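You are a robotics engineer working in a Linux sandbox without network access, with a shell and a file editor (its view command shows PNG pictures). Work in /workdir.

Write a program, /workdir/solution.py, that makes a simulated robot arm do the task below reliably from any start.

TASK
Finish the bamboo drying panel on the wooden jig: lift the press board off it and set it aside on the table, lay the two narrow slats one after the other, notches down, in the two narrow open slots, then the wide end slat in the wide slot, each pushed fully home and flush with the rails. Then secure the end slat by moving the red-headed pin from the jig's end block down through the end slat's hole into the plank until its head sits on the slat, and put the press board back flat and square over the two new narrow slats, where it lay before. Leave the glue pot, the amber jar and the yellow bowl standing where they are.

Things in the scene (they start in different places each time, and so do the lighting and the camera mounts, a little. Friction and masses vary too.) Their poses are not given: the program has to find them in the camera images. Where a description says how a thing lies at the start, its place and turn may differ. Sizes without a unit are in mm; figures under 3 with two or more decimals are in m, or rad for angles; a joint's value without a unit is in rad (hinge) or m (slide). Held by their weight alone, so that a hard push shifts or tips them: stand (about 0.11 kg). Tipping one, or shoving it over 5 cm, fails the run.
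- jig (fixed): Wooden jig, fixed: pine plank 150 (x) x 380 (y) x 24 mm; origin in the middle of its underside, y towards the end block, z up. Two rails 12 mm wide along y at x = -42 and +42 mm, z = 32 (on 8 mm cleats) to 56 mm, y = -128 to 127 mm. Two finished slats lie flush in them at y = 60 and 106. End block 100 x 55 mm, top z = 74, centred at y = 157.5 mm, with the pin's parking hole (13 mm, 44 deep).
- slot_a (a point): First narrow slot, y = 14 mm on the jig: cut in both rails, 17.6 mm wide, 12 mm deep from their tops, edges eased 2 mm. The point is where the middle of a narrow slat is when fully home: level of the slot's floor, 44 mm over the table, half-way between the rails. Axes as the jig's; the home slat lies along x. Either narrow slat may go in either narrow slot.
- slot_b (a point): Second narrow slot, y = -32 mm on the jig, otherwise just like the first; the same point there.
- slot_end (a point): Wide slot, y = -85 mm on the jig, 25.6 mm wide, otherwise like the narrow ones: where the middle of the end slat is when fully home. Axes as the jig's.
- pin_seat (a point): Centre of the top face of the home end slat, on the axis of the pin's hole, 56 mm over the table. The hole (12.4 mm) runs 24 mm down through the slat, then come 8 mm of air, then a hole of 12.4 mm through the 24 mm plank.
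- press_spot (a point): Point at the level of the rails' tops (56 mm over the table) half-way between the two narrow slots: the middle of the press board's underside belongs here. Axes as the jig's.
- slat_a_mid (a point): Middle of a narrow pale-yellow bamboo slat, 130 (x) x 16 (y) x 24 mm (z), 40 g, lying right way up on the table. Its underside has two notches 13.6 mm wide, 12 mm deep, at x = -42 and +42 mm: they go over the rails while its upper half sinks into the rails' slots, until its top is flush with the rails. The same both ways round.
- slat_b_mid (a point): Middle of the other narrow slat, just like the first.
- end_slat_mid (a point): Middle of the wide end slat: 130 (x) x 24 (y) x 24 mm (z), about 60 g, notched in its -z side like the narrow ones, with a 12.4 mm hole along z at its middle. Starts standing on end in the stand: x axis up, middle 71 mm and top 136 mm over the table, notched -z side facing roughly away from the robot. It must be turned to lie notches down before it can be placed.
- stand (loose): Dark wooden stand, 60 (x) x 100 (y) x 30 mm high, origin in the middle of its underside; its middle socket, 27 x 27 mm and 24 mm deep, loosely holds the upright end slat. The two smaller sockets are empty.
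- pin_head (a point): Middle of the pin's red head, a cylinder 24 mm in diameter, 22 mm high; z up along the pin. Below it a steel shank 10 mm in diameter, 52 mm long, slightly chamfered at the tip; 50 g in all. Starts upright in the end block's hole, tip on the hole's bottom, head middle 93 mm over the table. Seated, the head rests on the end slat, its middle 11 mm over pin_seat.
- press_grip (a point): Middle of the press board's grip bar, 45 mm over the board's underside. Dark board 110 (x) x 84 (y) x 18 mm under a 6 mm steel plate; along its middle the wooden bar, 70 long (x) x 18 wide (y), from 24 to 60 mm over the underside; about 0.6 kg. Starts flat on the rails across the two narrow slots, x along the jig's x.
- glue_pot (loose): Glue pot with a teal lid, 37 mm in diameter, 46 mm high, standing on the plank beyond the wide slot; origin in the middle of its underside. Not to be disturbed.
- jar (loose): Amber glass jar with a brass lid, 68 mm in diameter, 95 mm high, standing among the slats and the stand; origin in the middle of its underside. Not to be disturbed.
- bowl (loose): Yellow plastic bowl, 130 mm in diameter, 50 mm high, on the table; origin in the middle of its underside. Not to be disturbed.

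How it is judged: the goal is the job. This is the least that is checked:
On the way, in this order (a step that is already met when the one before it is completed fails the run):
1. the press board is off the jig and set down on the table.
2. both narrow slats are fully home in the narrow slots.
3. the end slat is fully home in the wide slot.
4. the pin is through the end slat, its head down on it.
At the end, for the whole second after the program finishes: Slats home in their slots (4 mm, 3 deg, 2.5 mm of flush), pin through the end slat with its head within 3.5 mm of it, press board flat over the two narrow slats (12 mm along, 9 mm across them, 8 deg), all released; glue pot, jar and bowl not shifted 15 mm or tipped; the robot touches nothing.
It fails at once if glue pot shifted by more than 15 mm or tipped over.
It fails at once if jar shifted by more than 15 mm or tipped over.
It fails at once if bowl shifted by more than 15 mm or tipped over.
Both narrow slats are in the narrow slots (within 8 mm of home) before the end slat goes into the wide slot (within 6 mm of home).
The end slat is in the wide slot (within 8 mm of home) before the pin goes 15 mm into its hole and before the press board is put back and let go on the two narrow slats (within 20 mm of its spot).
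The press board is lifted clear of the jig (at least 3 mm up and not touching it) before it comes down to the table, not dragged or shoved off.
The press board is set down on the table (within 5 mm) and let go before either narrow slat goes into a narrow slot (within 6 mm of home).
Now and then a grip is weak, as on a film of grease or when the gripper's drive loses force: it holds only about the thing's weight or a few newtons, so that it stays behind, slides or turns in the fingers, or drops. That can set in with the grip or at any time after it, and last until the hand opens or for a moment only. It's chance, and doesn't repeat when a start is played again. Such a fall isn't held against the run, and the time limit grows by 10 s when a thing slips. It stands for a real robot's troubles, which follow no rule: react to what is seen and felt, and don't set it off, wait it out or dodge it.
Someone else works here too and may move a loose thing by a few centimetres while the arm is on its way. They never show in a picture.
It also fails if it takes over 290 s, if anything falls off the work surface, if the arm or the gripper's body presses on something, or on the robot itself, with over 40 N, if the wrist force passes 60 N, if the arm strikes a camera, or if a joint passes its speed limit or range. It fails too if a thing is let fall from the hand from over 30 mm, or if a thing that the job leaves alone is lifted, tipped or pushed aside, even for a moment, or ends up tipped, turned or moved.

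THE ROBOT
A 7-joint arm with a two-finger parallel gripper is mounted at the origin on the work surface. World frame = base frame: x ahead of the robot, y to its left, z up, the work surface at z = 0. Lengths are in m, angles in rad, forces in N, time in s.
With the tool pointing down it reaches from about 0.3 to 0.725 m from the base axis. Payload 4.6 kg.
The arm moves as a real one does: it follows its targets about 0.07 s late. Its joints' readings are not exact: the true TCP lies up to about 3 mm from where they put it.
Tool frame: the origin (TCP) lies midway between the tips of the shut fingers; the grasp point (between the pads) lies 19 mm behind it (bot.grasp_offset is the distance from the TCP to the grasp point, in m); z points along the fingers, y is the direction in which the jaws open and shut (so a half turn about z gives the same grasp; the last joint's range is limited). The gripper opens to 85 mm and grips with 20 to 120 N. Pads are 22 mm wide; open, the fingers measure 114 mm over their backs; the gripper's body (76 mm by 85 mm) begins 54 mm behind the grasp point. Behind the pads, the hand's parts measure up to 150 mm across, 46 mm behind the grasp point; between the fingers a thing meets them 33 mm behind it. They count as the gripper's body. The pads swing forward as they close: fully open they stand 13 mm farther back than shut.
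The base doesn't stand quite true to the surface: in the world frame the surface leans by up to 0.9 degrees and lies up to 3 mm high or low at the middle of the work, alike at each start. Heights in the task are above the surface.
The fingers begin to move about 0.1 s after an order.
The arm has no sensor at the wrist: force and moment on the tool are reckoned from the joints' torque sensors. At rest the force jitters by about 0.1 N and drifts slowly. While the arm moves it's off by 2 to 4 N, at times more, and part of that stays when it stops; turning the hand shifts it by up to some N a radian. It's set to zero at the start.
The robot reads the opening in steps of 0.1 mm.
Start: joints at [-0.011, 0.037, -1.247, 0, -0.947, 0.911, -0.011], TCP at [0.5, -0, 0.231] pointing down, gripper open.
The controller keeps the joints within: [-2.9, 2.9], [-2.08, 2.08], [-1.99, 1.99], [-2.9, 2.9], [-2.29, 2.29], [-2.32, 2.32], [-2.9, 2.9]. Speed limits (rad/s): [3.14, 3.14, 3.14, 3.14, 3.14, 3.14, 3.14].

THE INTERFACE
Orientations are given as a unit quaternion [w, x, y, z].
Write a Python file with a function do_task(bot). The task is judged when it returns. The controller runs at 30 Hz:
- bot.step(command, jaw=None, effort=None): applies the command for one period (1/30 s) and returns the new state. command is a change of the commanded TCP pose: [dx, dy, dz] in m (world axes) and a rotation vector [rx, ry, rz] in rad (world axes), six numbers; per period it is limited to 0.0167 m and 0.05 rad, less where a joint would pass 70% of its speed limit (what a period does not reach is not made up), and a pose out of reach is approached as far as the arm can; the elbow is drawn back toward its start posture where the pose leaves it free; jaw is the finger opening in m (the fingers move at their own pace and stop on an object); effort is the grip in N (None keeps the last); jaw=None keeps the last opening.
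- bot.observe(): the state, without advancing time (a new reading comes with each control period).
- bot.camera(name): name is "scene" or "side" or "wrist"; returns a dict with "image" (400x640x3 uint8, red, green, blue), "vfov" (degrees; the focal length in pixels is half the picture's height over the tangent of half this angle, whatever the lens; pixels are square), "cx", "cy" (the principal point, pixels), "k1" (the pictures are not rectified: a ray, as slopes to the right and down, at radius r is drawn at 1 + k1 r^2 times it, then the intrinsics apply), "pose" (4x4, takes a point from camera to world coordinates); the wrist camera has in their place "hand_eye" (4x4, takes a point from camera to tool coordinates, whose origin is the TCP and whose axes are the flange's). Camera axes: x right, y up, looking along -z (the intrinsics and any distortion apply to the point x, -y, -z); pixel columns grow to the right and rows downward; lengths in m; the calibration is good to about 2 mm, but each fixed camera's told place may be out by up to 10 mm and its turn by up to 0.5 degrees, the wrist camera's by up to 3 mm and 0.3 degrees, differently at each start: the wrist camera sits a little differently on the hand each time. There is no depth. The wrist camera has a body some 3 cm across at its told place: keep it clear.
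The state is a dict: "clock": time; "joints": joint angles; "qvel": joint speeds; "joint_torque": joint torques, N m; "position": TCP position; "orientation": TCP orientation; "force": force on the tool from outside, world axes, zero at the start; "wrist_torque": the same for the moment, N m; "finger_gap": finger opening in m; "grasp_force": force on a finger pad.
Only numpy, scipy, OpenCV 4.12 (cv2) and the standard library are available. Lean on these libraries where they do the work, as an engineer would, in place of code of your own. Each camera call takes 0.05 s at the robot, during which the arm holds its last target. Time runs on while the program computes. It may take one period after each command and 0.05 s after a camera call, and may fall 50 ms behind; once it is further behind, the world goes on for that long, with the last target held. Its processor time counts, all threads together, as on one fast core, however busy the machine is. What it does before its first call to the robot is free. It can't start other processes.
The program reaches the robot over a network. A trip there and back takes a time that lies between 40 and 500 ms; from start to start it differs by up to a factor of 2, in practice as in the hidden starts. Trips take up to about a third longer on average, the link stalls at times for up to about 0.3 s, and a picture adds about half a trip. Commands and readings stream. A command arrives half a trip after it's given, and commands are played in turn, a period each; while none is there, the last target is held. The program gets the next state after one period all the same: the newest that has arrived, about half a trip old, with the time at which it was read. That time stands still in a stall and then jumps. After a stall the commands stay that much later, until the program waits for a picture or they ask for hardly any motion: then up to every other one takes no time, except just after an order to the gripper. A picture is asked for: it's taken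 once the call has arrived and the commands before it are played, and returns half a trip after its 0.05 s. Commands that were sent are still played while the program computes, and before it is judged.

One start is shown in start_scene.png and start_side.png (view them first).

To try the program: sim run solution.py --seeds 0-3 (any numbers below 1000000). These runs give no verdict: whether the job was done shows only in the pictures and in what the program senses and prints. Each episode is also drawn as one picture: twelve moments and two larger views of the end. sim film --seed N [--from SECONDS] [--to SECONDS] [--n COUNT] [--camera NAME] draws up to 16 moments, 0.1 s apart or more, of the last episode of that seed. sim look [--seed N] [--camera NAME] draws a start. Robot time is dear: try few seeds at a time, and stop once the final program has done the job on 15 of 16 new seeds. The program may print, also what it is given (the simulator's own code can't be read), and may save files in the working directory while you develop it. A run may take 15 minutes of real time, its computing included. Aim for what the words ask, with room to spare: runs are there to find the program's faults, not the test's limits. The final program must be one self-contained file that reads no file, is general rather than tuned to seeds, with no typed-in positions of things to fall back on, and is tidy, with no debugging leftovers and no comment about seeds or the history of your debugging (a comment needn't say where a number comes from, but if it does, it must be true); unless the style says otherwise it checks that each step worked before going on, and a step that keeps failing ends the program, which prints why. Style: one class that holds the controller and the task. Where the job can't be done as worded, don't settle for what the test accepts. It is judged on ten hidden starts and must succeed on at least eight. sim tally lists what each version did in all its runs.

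View /workdir/start_scene.png

View /workdir/start_side.png

```bash
cd /workdir; ls -la; sim --help; sim run --help; sim look --help; sim film --help; nproc; python3 -c "import numpy,scipy,cv2,sys;print(numpy.__version__,scipy.__version__,cv2.__version__,sys.version)"
```

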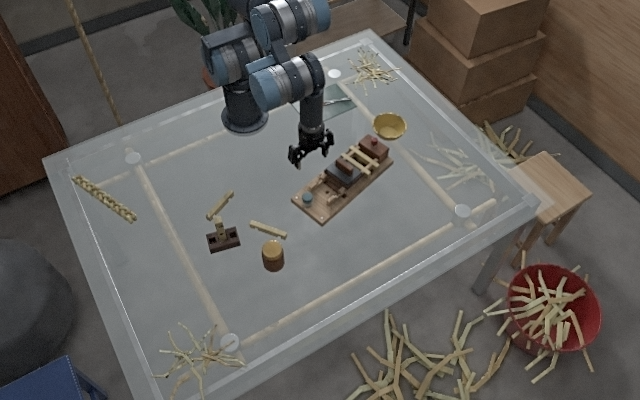

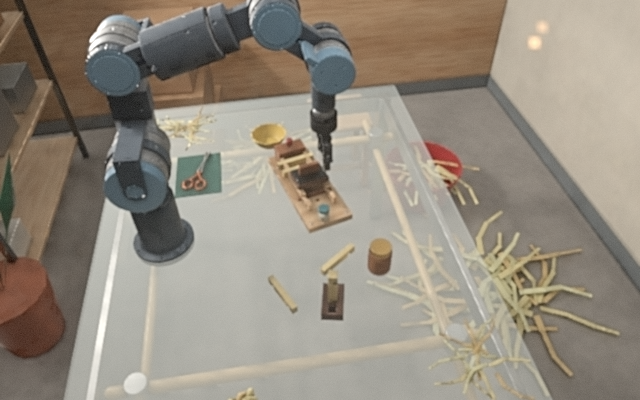

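```text
total 732
drwxr-xr-x  3 agent agent   4096 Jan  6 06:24 .
drwxr-xr-x 23 root  root    4096 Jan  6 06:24 ..
drwxr-xr-x  2 agent agent   4096 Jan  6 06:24 pics
-rw-r--r--  1 agent agent 373942 Jan  1  1970 start_scene.png
-rw-r--r--  1 agent agent 357410 Jan  1  1970 start_side.png
usage: sim [-h] {run,look,film,tally} ...

positional arguments:
  {run,look,film,tally}

options:
  -h, --help            show this help message and exit
usage: sim run [-h] [--seeds SEEDS] [--film] program

positional arguments:
  program

options:
  -h, --help     show this help message and exit
  --seeds SEEDS
  --film
usage: sim look [-h] [--seed SEED] [--camera CAMERA]

options:
  -h, --help       show this help message and exit
  --seed SEED
  --camera CAMERA
usage: sim film [-h] [--seed SEED] [--from START] [--to STOP] [--n N]
                [--camera CAMERA]

options:
  -h, --help       show this help message and exit
  --seed SEED
  --from START
  --to STOP
  --n N
  --camera CAMERA
4
2.3.5 1.16.1 4.12.0 3.13.15 (main, Aug  5 2026, 12:25:43) [GCC 15.3.0]
```

```bash
cd /workdir; for s in 0 1 2 3 4 5; do sim look --seed $s; done; sim look --seed 0 --camera wrist; ls pics; sim tally
```

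```text
picture: /workdir/pics/look_1.png
picture: /workdir/pics/look_2.png
picture: /workdir/pics/look_3.png
picture: /workdir/pics/look_4.png
picture: /workdir/pics/look_5.png
picture: /workdir/pics/look_6.png
picture: /workdir/pics/look_7.png
look_1.png
look_2.png
look_3.png
look_4.png
look_5.png
look_6.png
look_7.png
no runs yet
```

```bash
cd /workdir; python3 -c "
import cv2,numpy as np
im=[cv2.imread(f'pics/look_{i}.png') for i in range(1,8)]
print([i.shape for i in im])
cv2.imwrite('m.png',np.vstack([np.hstack(im[0:2]),np.hstack(im[2:4]),np.hstack(im[4:6])]))"
```

View /workdir/m.png

View /workdir/pics/look_7.png

```text
[(400, 640, 3), (400, 640, 3), (400, 640, 3), (400, 640, 3), (400, 640, 3), (400, 640, 3), (400, 640, 3)]
```

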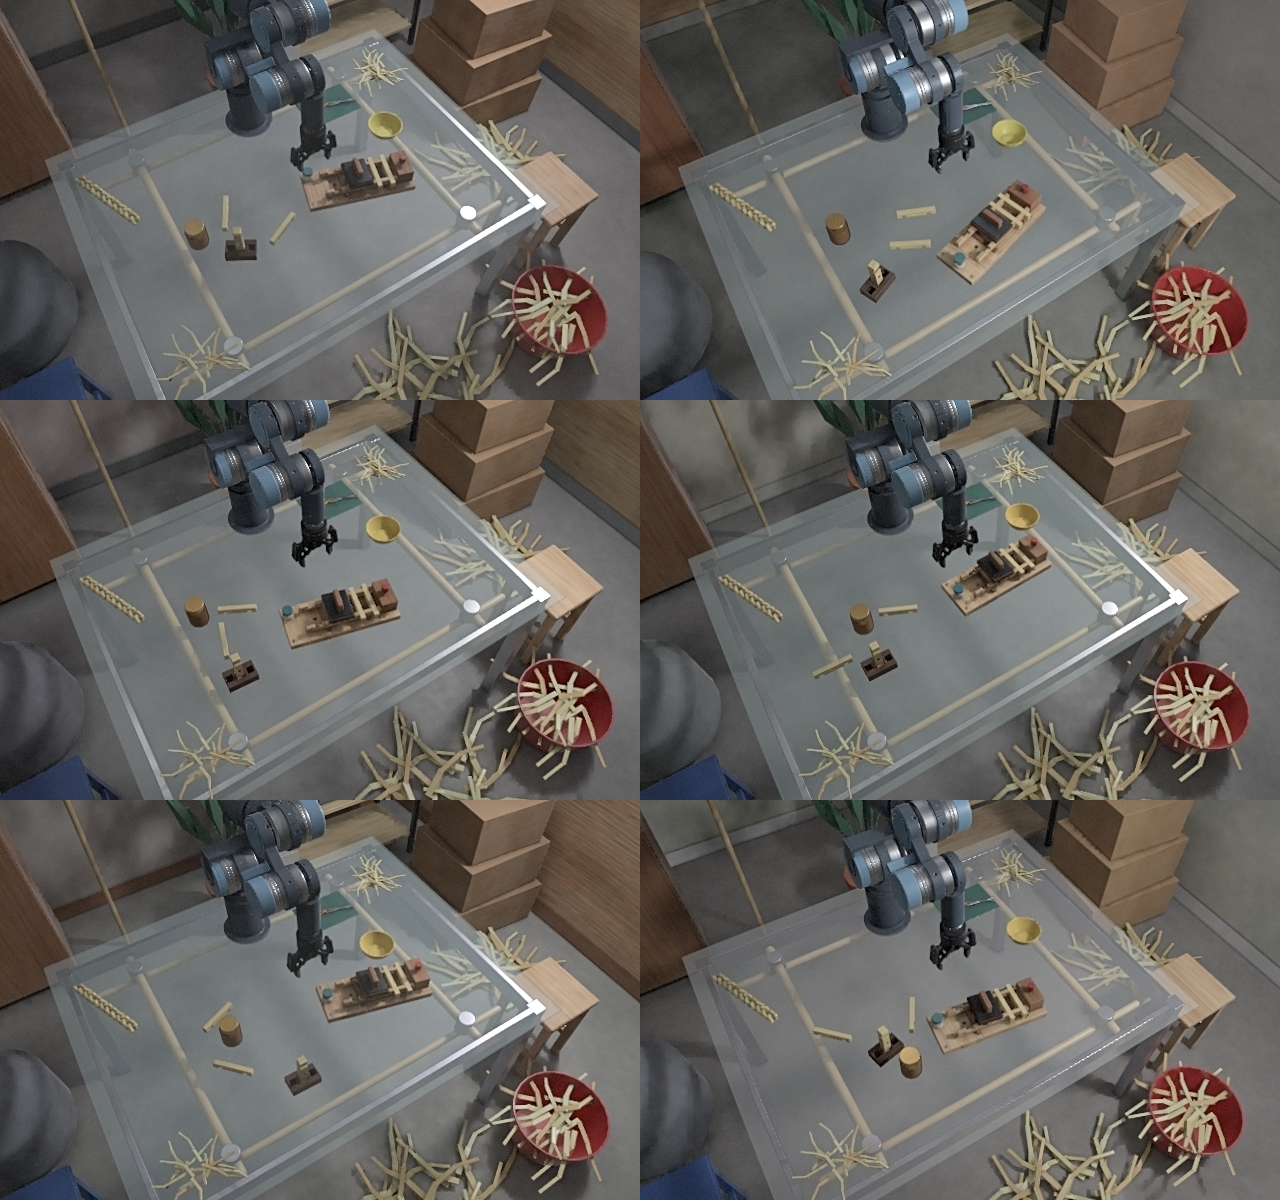

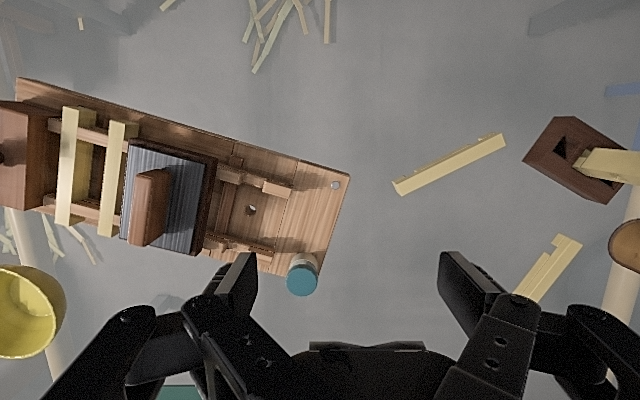

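```bash
cd /workdir; mkdir -p data; cat > probe.py <<'E'
import numpy as np, pickle, time, os
from scipy.spatial.transform import Rotation as Ro
def do_task(bot):
    log=[];pics=[]
    s=bot.observe(); print(s, bot.grasp_offset, [a for a in dir(bot) if a[0]!='_'])
    p=np.array(s['position']); R=Ro.from_quat(s['orientation'],scalar_first=True); R0=R
    def step(c,**k):
        s=bot.step(c,**k); log.append((s,p.copy(),R.as_quat())); return s
    def go(q,Q,**k):
        nonlocal p,R
        d=np.array(q)-p; r=(Q*R.inv()).as_rotvec()
        n=int(max(np.linalg.norm(d)/.006,np.linalg.norm(r)/.02,8))
        u=np.linspace(0,1,n+1); u=np.diff(u*u*(3-2*u))
        for a in u:
            p=p+d*a; R=Ro.from_rotvec(r*a)*R
            step(np.r_[d*a,r*a],**k)
        for i in range(15): step(np.zeros(6))
    def pic(n='wrist'):
        t=bot.observe()['clock']
        c=bot.camera(n); t1=bot.observe()['clock']; s=step(np.zeros(6)); pics.append((n,c,s)); print(n,t,t1,s['clock'],np.round(s['position'],4),np.round(p,4),np.round(s['joints'],2),np.round(s['force'],1))
        return c
    for n in('scene','side','wrist'):
        c=pic(n); print({k:v for k,v in c.items() if k!='image'})
    Z=lambda a:Ro.from_euler('z',a,degrees=True)
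    Y=lambda a:Ro.from_euler('y',a,degrees=True)
    go([.45,-.2,.3],R0);pic()
    go([.45,.15,.3],R0);pic()
    go([.45,.15,.16],R0);pic()
    go([.45,.15,.16],Z(90)*R0);pic()
    go([.45,.15,.16],Z(-60)*R0,jaw=.04);pic()
    go([.45,.15,.16],R0,jaw=.016);pic()
    go([.45,-.2,.2],R0,jaw=0);pic()
    go([.45,-.2,.2],Z(-24)*Y(-45)*R0,jaw=.085);pic();pic('side')
    go([.55,-.2,.2],Z(-20)*Y(-75)*R0);pic();pic('side')
    go([.45,-.2,.2],R0)
    go([.45,-.2,.2],Z(-24)*Y(45)*R0);pic();pic('side')
    go([.45,-.2,.2],Z(50)*Y(40)*R0);pic();pic('side')
    pickle.dump((log,pics),open(f'data/probe{len(os.listdir("data"))}.pkl','wb'))
E
time sim run probe.py --seeds 0; ls data
```

```text
seed 0: ran (36.48 s)
  peaks (forces smoothed over 0.04 s; joint_speed as a share of its limit): {'wrist_N': 4.06, 'joint_speed': 0.76}
  printed:
    {'clock': 0.0, 'joints': array([-1.13042145e-02,  3.71783867e-02, -1.24720888e+00,  5.74820882e-05,
           -9.47192351e-01,  9.10695790e-01, -1.12977115e-02]), 'qvel': array([-1.97828238e-03, -8.62685383e-04, -1.09834533e-03, -3.62124613e-05,
            2.69466782e-04,  2.99485199e-03,  3.40007076e-04]), 'joint_torque': array([ 3.99498413e-01, -4.99167878e+01,  4.81947940e+01, -2.35198166e+00,
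            5.39623405e+00, -3.03982480e-02,  3.85920438e-03]), 'position': array([4.99803638e-01, 1.70089550e-05, 2.31018848e-01]), 'orientation': array([-3.14177724e-05,  9.99999941e-01, -1.20714787e-05, -3.41045578e-04]), 'force': array([0., 0., 0.]), 'wrist_torque': array([-0.00338821, -0.00219162, -0.00509641]), 'grasp_force': 0.0, 'finger_gap': 0.085455} 0.0187 ['PlanningError', 'camera', 'grasp_offset', 'observe', 'step']
    scene 0.0 0.2083 0.2333 [0.4998 0.     0.231 ] [0.4998 0.     0.231 ] [-0.01  0.04 -1.25  0.   -0.95  0.91 -0.01] [-0.1 -0.1 -0.1]
    {'vfov': 42.43881628951307, 'cx': 318.17671141386376, 'cy': 194.92236754159947, 'k1': -0.0609939659533152, 'pose': array([[ 0.52423214, -0.68569119,  0.50498342,  1.35807915],
           [ 0.85153337,  0.42798417, -0.30285387, -0.49774568],
           [-0.00846068,  0.58877597,  0.80825199,  1.46962373],
           [ 0.        ,  0.        ,  0.        ,  1.        ]])}
    side 0.2333 0.575 0.6 [0.4998 0.     0.231 ] [0.4998 0.     0.231 ] [-0.01  0.04 -1.25  0.   -0.95  0.91 -0.01] [-0.1 -0.3 -0. ]
    {'vfov': 43.75750700664938, 'cx': 321.11773849599945, 'cy': 197.95171292888725, 'k1': -0.03866165792793102, 'pose': array([[ 0.99087993,  0.09692263, -0.09361077,  0.36835556],
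           [-0.13466887,  0.68853545, -0.7125891 , -1.07963408],
           [-0.00461167,  0.71869669,  0.69530842,  1.14317598],
           [ 0.        ,  0.        ,  0.        ,  1.        ]])}
    wrist 0.6 0.8917 0.925 [0.4998 0.     0.231 ] [0.4998 0.     0.231 ] [-0.01  0.04 -1.25  0.   -0.95  0.91 -0.01] [ 0.  -0.2 -0.1]
    {'vfov': 67.58273504188801, 'cx': 323.7715962887767, 'cy': 201.6255636006831, 'k1': 0.013733085425184945, 'hand_eye': array([[-3.96236400e-06,  9.64370875e-01,  2.64553995e-01,
             6.58315678e-02],
           [ 9.99999825e-01,  1.60297046e-04, -5.69348570e-04,
            -1.05176773e-02],
           [-5.91470402e-04,  2.64553947e-01, -9.64370706e-01,
            -1.42288341e-01],
           [ 0.00000000e+00,  0.00000000e+00,  0.00000000e+00,
             1.00000000e+00]])}
    wrist 2.625 2.9167 2.9583 [ 0.4502 -0.2     0.3003] [ 0.45 -0.2   0.3 ] [-0.43  0.04 -1.09  0.   -0.96  1.05 -0.43] [-0.2  0.7 -2.7]
    wrist 5.3917 5.7 5.7333 [0.4501 0.1501 0.3003] [0.45 0.15 0.3 ] [ 0.31 -0.01 -1.14  0.   -0.99  1.02  0.31] [-1.6 -1.2 -0.2]
    wrist 7.0 7.2667 7.3083 [0.4503 0.15   0.1604] [0.45 0.15 0.16] [ 0.31 -0.04 -1.47  0.   -0.97  0.75  0.31] [-1.4  2.  -1.4]
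    wrist 10.425 10.7083 10.7417 [0.4502 0.1499 0.1603] [0.45 0.15 0.16] [ 0.31 -0.04 -1.47 -0.   -0.96  0.75 -1.26] [-4.7 -2.1  0.5]
    wrist 15.5667 15.8417 15.875 [0.4502 0.1499 0.1603] [0.45 0.15 0.16] [ 0.31 -0.04 -1.47 -0.   -0.96  0.75  1.36] [ 1.  -3.3  0.3]
    wrist 18.1333 18.375 18.375 [0.4502 0.1499 0.1602] [0.45 0.15 0.16] [ 0.31 -0.04 -1.47 -0.   -0.96  0.75  0.31] [-1.5  1.9 -0.7]
    wrist 20.8917 21.175 21.2 [ 0.4502 -0.2001  0.2003] [ 0.45 -0.2   0.2 ] [-0.43  0.01 -1.34 -0.   -0.95  0.84 -0.43] [-0.1  2.  -1.2]
    wrist 23.1667 23.4667 23.5167 [ 0.4506 -0.2004  0.2004] [ 0.45 -0.2   0.2 ] [-0.47 -0.62 -1.99  0.04 -1.72 -0.72 -0.06] [-0.3 -0.  -0.3]
    side 23.5167 23.8083 23.8083 [ 0.4503 -0.2001  0.2003] [ 0.45 -0.2   0.2 ] [-0.47 -0.62 -1.99  0.04 -1.72 -0.73 -0.06] [-0.3 -1.4 -0.5]
    wrist 25.2 25.5167 25.5167 [ 0.5162 -0.1985  0.1976] [ 0.55 -0.2   0.2 ] [-0.38 -0.09 -1.99  0.02 -2.29 -2.13 -0.02] [ 0.1  0.7 -0.9]
    side 25.5167 25.7833 25.7833 [ 0.5162 -0.1984  0.1976] [ 0.55 -0.2   0.2 ] [-0.38 -0.09 -1.99  0.02 -2.29 -2.13 -0.02] [ 0.2  0.6 -0. ]
    wrist 30.5667 31.0833 31.0917 [ 0.4201 -0.1975  0.1812] [ 0.45 -0.2   0.2 ] [-0.39  1.05 -0.37 -0.1  -0.78  1.82 -0.01] [ 0.9 -0.2 -0.5]
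    side 31.0917 31.4 31.425 [ 0.4198 -0.1974  0.1813] [ 0.45 -0.2   0.2 ] [-0.39  1.04 -0.37 -0.1  -0.77  1.82 -0.01] [ 1.1  0.  -1.2]
    wrist 34.0667 34.6333 34.6667 [ 0.4198 -0.1975  0.1813] [ 0.45 -0.2   0.2 ] [ 0.13  0.33 -1.31 -0.62 -0.92  1.09 -0.83] [-3.6 -1.7  0.2]
    side 34.6667 34.95 34.975 [ 0.4199 -0.1975  0.1813] [ 0.45 -0.2   0.2 ] [ 0.13  0.33 -1.31 -0.62 -0.92  1.09 -0.83] [-3.3 -1.7 -0.7]
seed 0 drawn, picture: /workdir/pics/film_1_0.png
1 run
probe0.pkl

real	0m58.671s
user	0m0.039s
sys	0m0.005s
```

```bash
cd /workdir; python3 -c "
import cv2,numpy as np,pickle
log,pics=pickle.load(open('data/probe0.pkl','rb'))
im=[c['image'][...,::-1] for n,c,s in pics]
cv2.imwrite('m.png',np.vstack([np.hstack(im[3+2*i:5+2*i]) for i in range(4)]))
cv2.imwrite('m2.png',np.vstack([np.hstack(im[11+2*i:13+2*i]) for i in range(3)]))
cv2.imwrite('m3.png',cv2.resize(im[5],None,fx=2.5,fy=2.5,interpolation=cv2.INTER_CUBIC))
"
```

View /workdir/m.png

View /workdir/m2.png

View /workdir/m3.png

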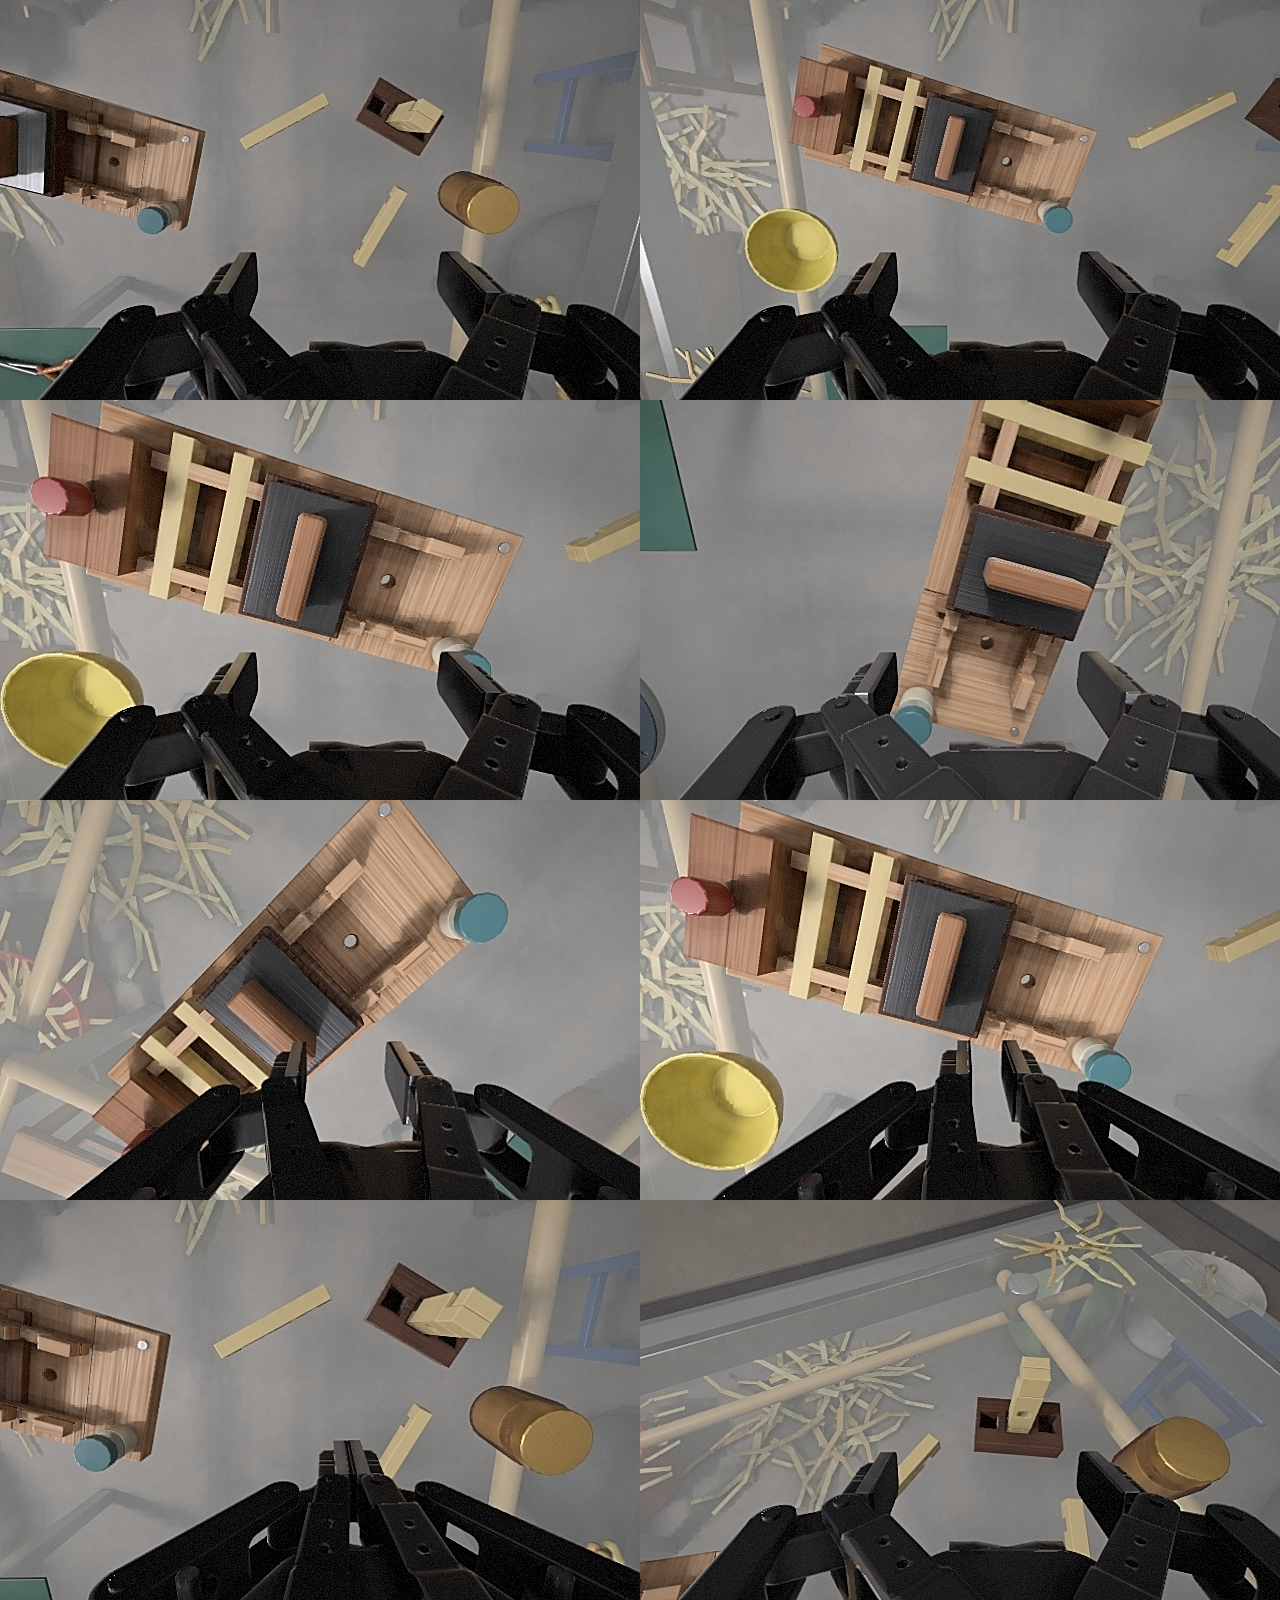

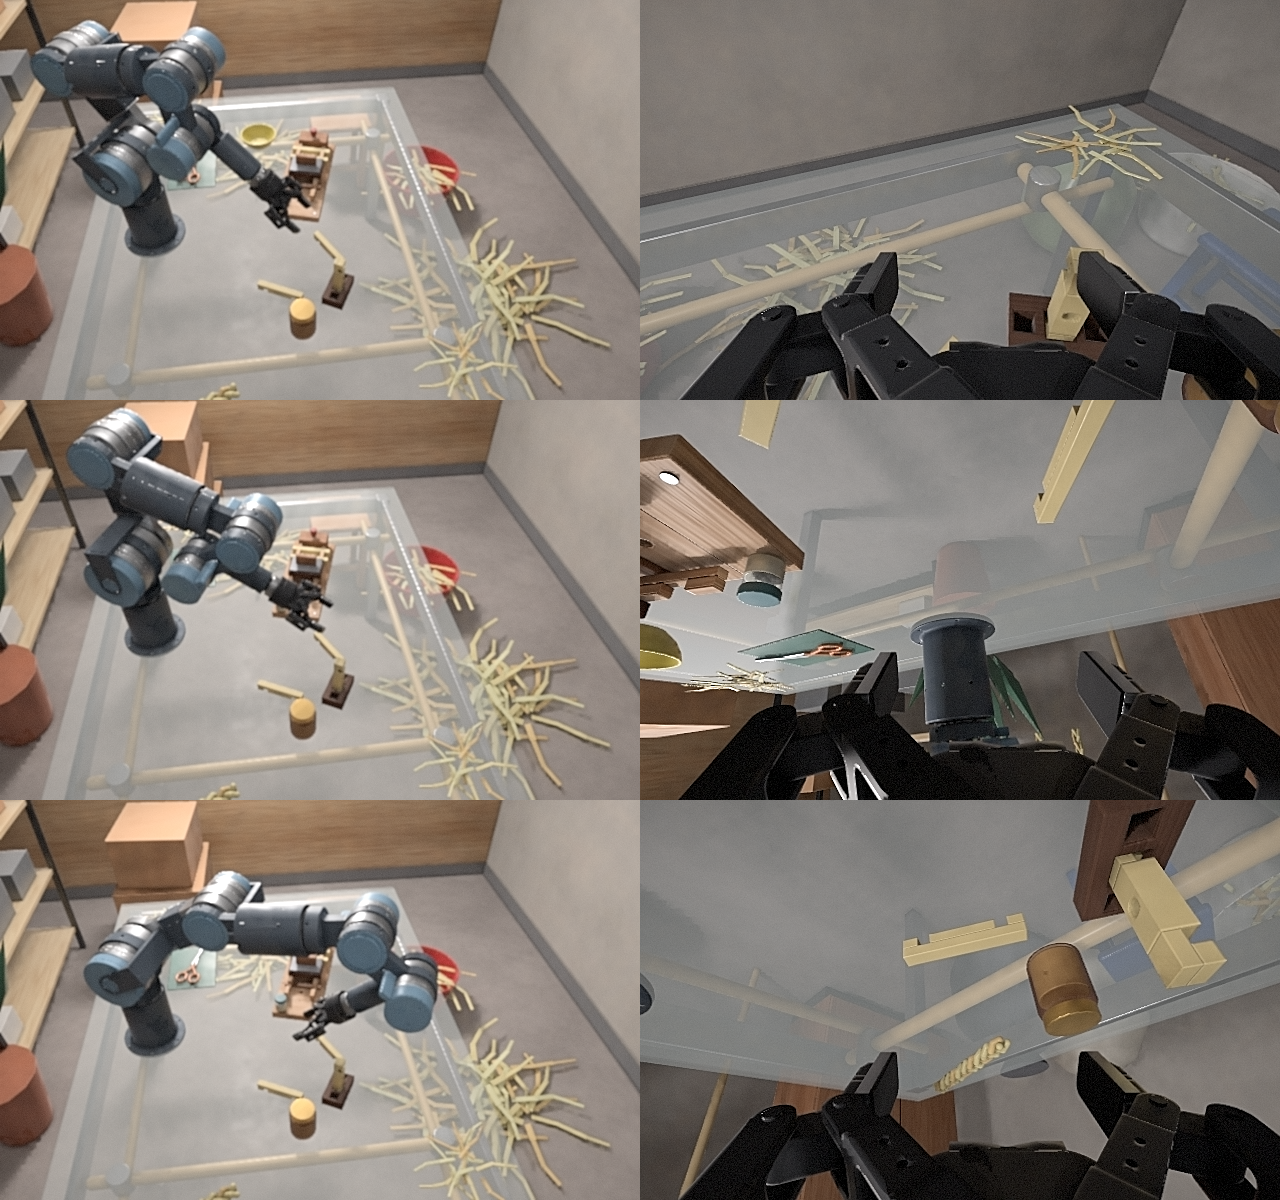

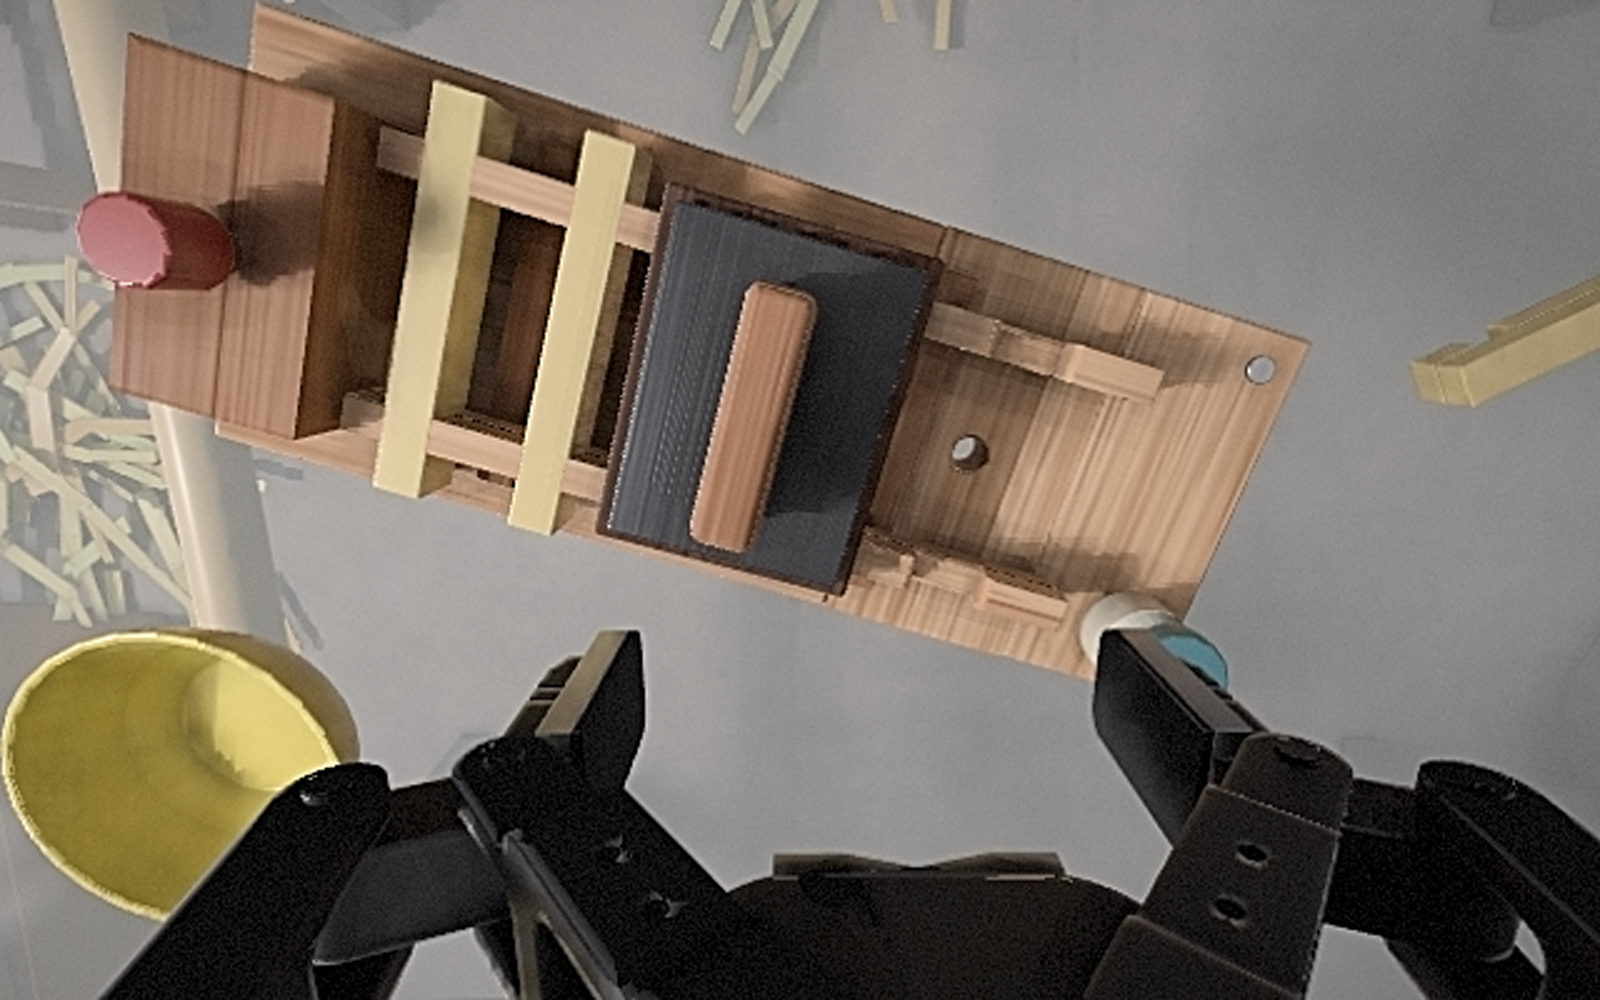

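```bash
cd /workdir; cat > kin.py <<'E'
import numpy as np,pickle
from scipy.spatial.transform import Rotation as Ro
from scipy.optimize import least_squares
np.set_printoptions(precision=4,suppress=True,linewidth=160)
log,pics=pickle.load(open('data/probe0.pkl','rb'))
Q=np.array([s['joints'] for s,_,_ in log])[::3];P=np.array([s['position'] for s,_,_ in log])[::3]
O=Ro.from_quat([s['orientation'] for s,_,_ in log],scalar_first=True)[::3]
import itertools
best=[]
for a4 in ([1,0,0],[-1,0,0],[0,0,1],[0,0,-1]):
 for a7 in ([1,0,0],[-1,0,0],[0,0,1],[0,0,-1]):
  for s in itertools.product([1,-1],repeat=4):
    ax=np.array([[0,0,1],[0,s[0],0],[0,s[1],0],a4,[0,s[2],0],[0,s[3],0],a7])
    R=Ro.identity(len(Q))
    for i in range(7): R=R*Ro.from_rotvec(Q[:,i:i+1]*ax[i])
    D=R.inv()*O; m=D.mean(); best.append(((D*m.inv()).magnitude().mean(),ax,m))
best.sort(key=lambda x:x[0]); print(best[0][:2],best[0][2].as_matrix(),best[1][0])
ax=best[0][1]
R=Ro.identity(len(Q));A=[R.as_matrix()]
for i in range(7): R=R*Ro.from_rotvec(Q[:,i:i+1]*ax[i]);A.append(R.as_matrix())
A=np.concatenate(A,2).reshape(-1,24)
x=np.linalg.lstsq(A,P.ravel(),rcond=1e-5)[0];print(x.reshape(8,3),np.abs(A@x-P.ravel()).max())
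t=np.array([s['clock'] for s,_,_ in log]);print(np.unique(np.round(np.diff(t),3),return_counts=True))
import cv2
F=np.array([s['force'] for s,_,_ in log]); g=np.array([s['finger_gap'] for s,_,_ in log])
im=np.full((600,1500,3),255,np.uint8)
for k in range(3): cv2.polylines(im,[np.int32(np.c_[t*40,300-F[:,k]*30])],False,[(0,0,255),(0,160,0),(255,0,0)][k])
cv2.polylines(im,[np.int32(np.c_[t*40,590-g*1500])],False,(0,0,0))
cv2.polylines(im,[np.int32(np.c_[t*40,590-np.array([np.abs(s['qvel']).max() for s,_,_ in log])*50])],False,(0,150,200))
for k in range(-9,10):cv2.line(im,(0,300+30*k),(10,300+30*k),0)
cv2.imwrite('m.png',im)
print(np.c_[t,g][(t>18.3)&(t<19.6)].T)
E
python3 kin.py
```

View /workdir/m.png

```text
(np.float64(3.067864483194147e-16), array([[ 0,  0,  1],
       [ 0,  1,  0],
       [ 0, -1,  0],
       [ 0,  0,  1],
       [ 0, -1,  0],
       [ 0,  1,  0],
       [ 0,  0,  1]])) [[-1.  0.  0.]
 [-0. -1.  0.]
 [ 0.  0.  1.]] 0.11253955516348471
[[ 0.     -0.      0.1476]
 [-0.      0.0043  0.1476]
 [-0.      0.0043  0.2774]
 [-0.      0.0043  0.1979]
 [-0.     -0.0024  0.1979]
 [ 0.     -0.0024  0.1393]
 [-0.     -0.0024  0.1839]
 [ 0.      0.      0.1839]] 7.771561172376096e-16
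(array([0.   , 0.008, 0.017, 0.025, 0.033, 0.042, 0.05 , 0.058, 0.067, 0.075, 0.1  , 0.108, 0.15 , 0.192, 0.2  , 0.208, 0.225, 0.242, 0.258, 0.267, 0.292,
       0.308, 0.317, 0.325, 0.333, 0.342, 0.35 , 0.367, 0.525, 0.6  ]), array([ 43,  20,  53, 145, 412,  80,  52,  29,   9,   7,   2,   1,   1,   1,   2,   1,   1,   1,   1,   1,   1,   4,   2,   1,   2,   1,   1,   1,   1,   1]))
[[18.375  18.4833 18.5167 18.55   18.5833 18.6167 18.65   18.6833 18.7167 18.7583 18.7917 18.8167 18.8583 18.8917 18.925  18.9583 18.9833 19.0167 19.025
  19.0583 19.125  19.15   19.175  19.2    19.2417 19.275  19.3083 19.35   19.3833 19.4167 19.45   19.4833 19.5167 19.55   19.575 ]
 [ 0.0161  0.0161  0.0161  0.0161  0.0161  0.0161  0.0161  0.0161  0.0161  0.0113  0.0063  0.0027  0.0001  0.      0.      0.      0.      0.      0.
   0.      0.      0.      0.      0.      0.      0.      0.      0.      0.      0.      0.      0.      0.      0.      0.    ]]
```

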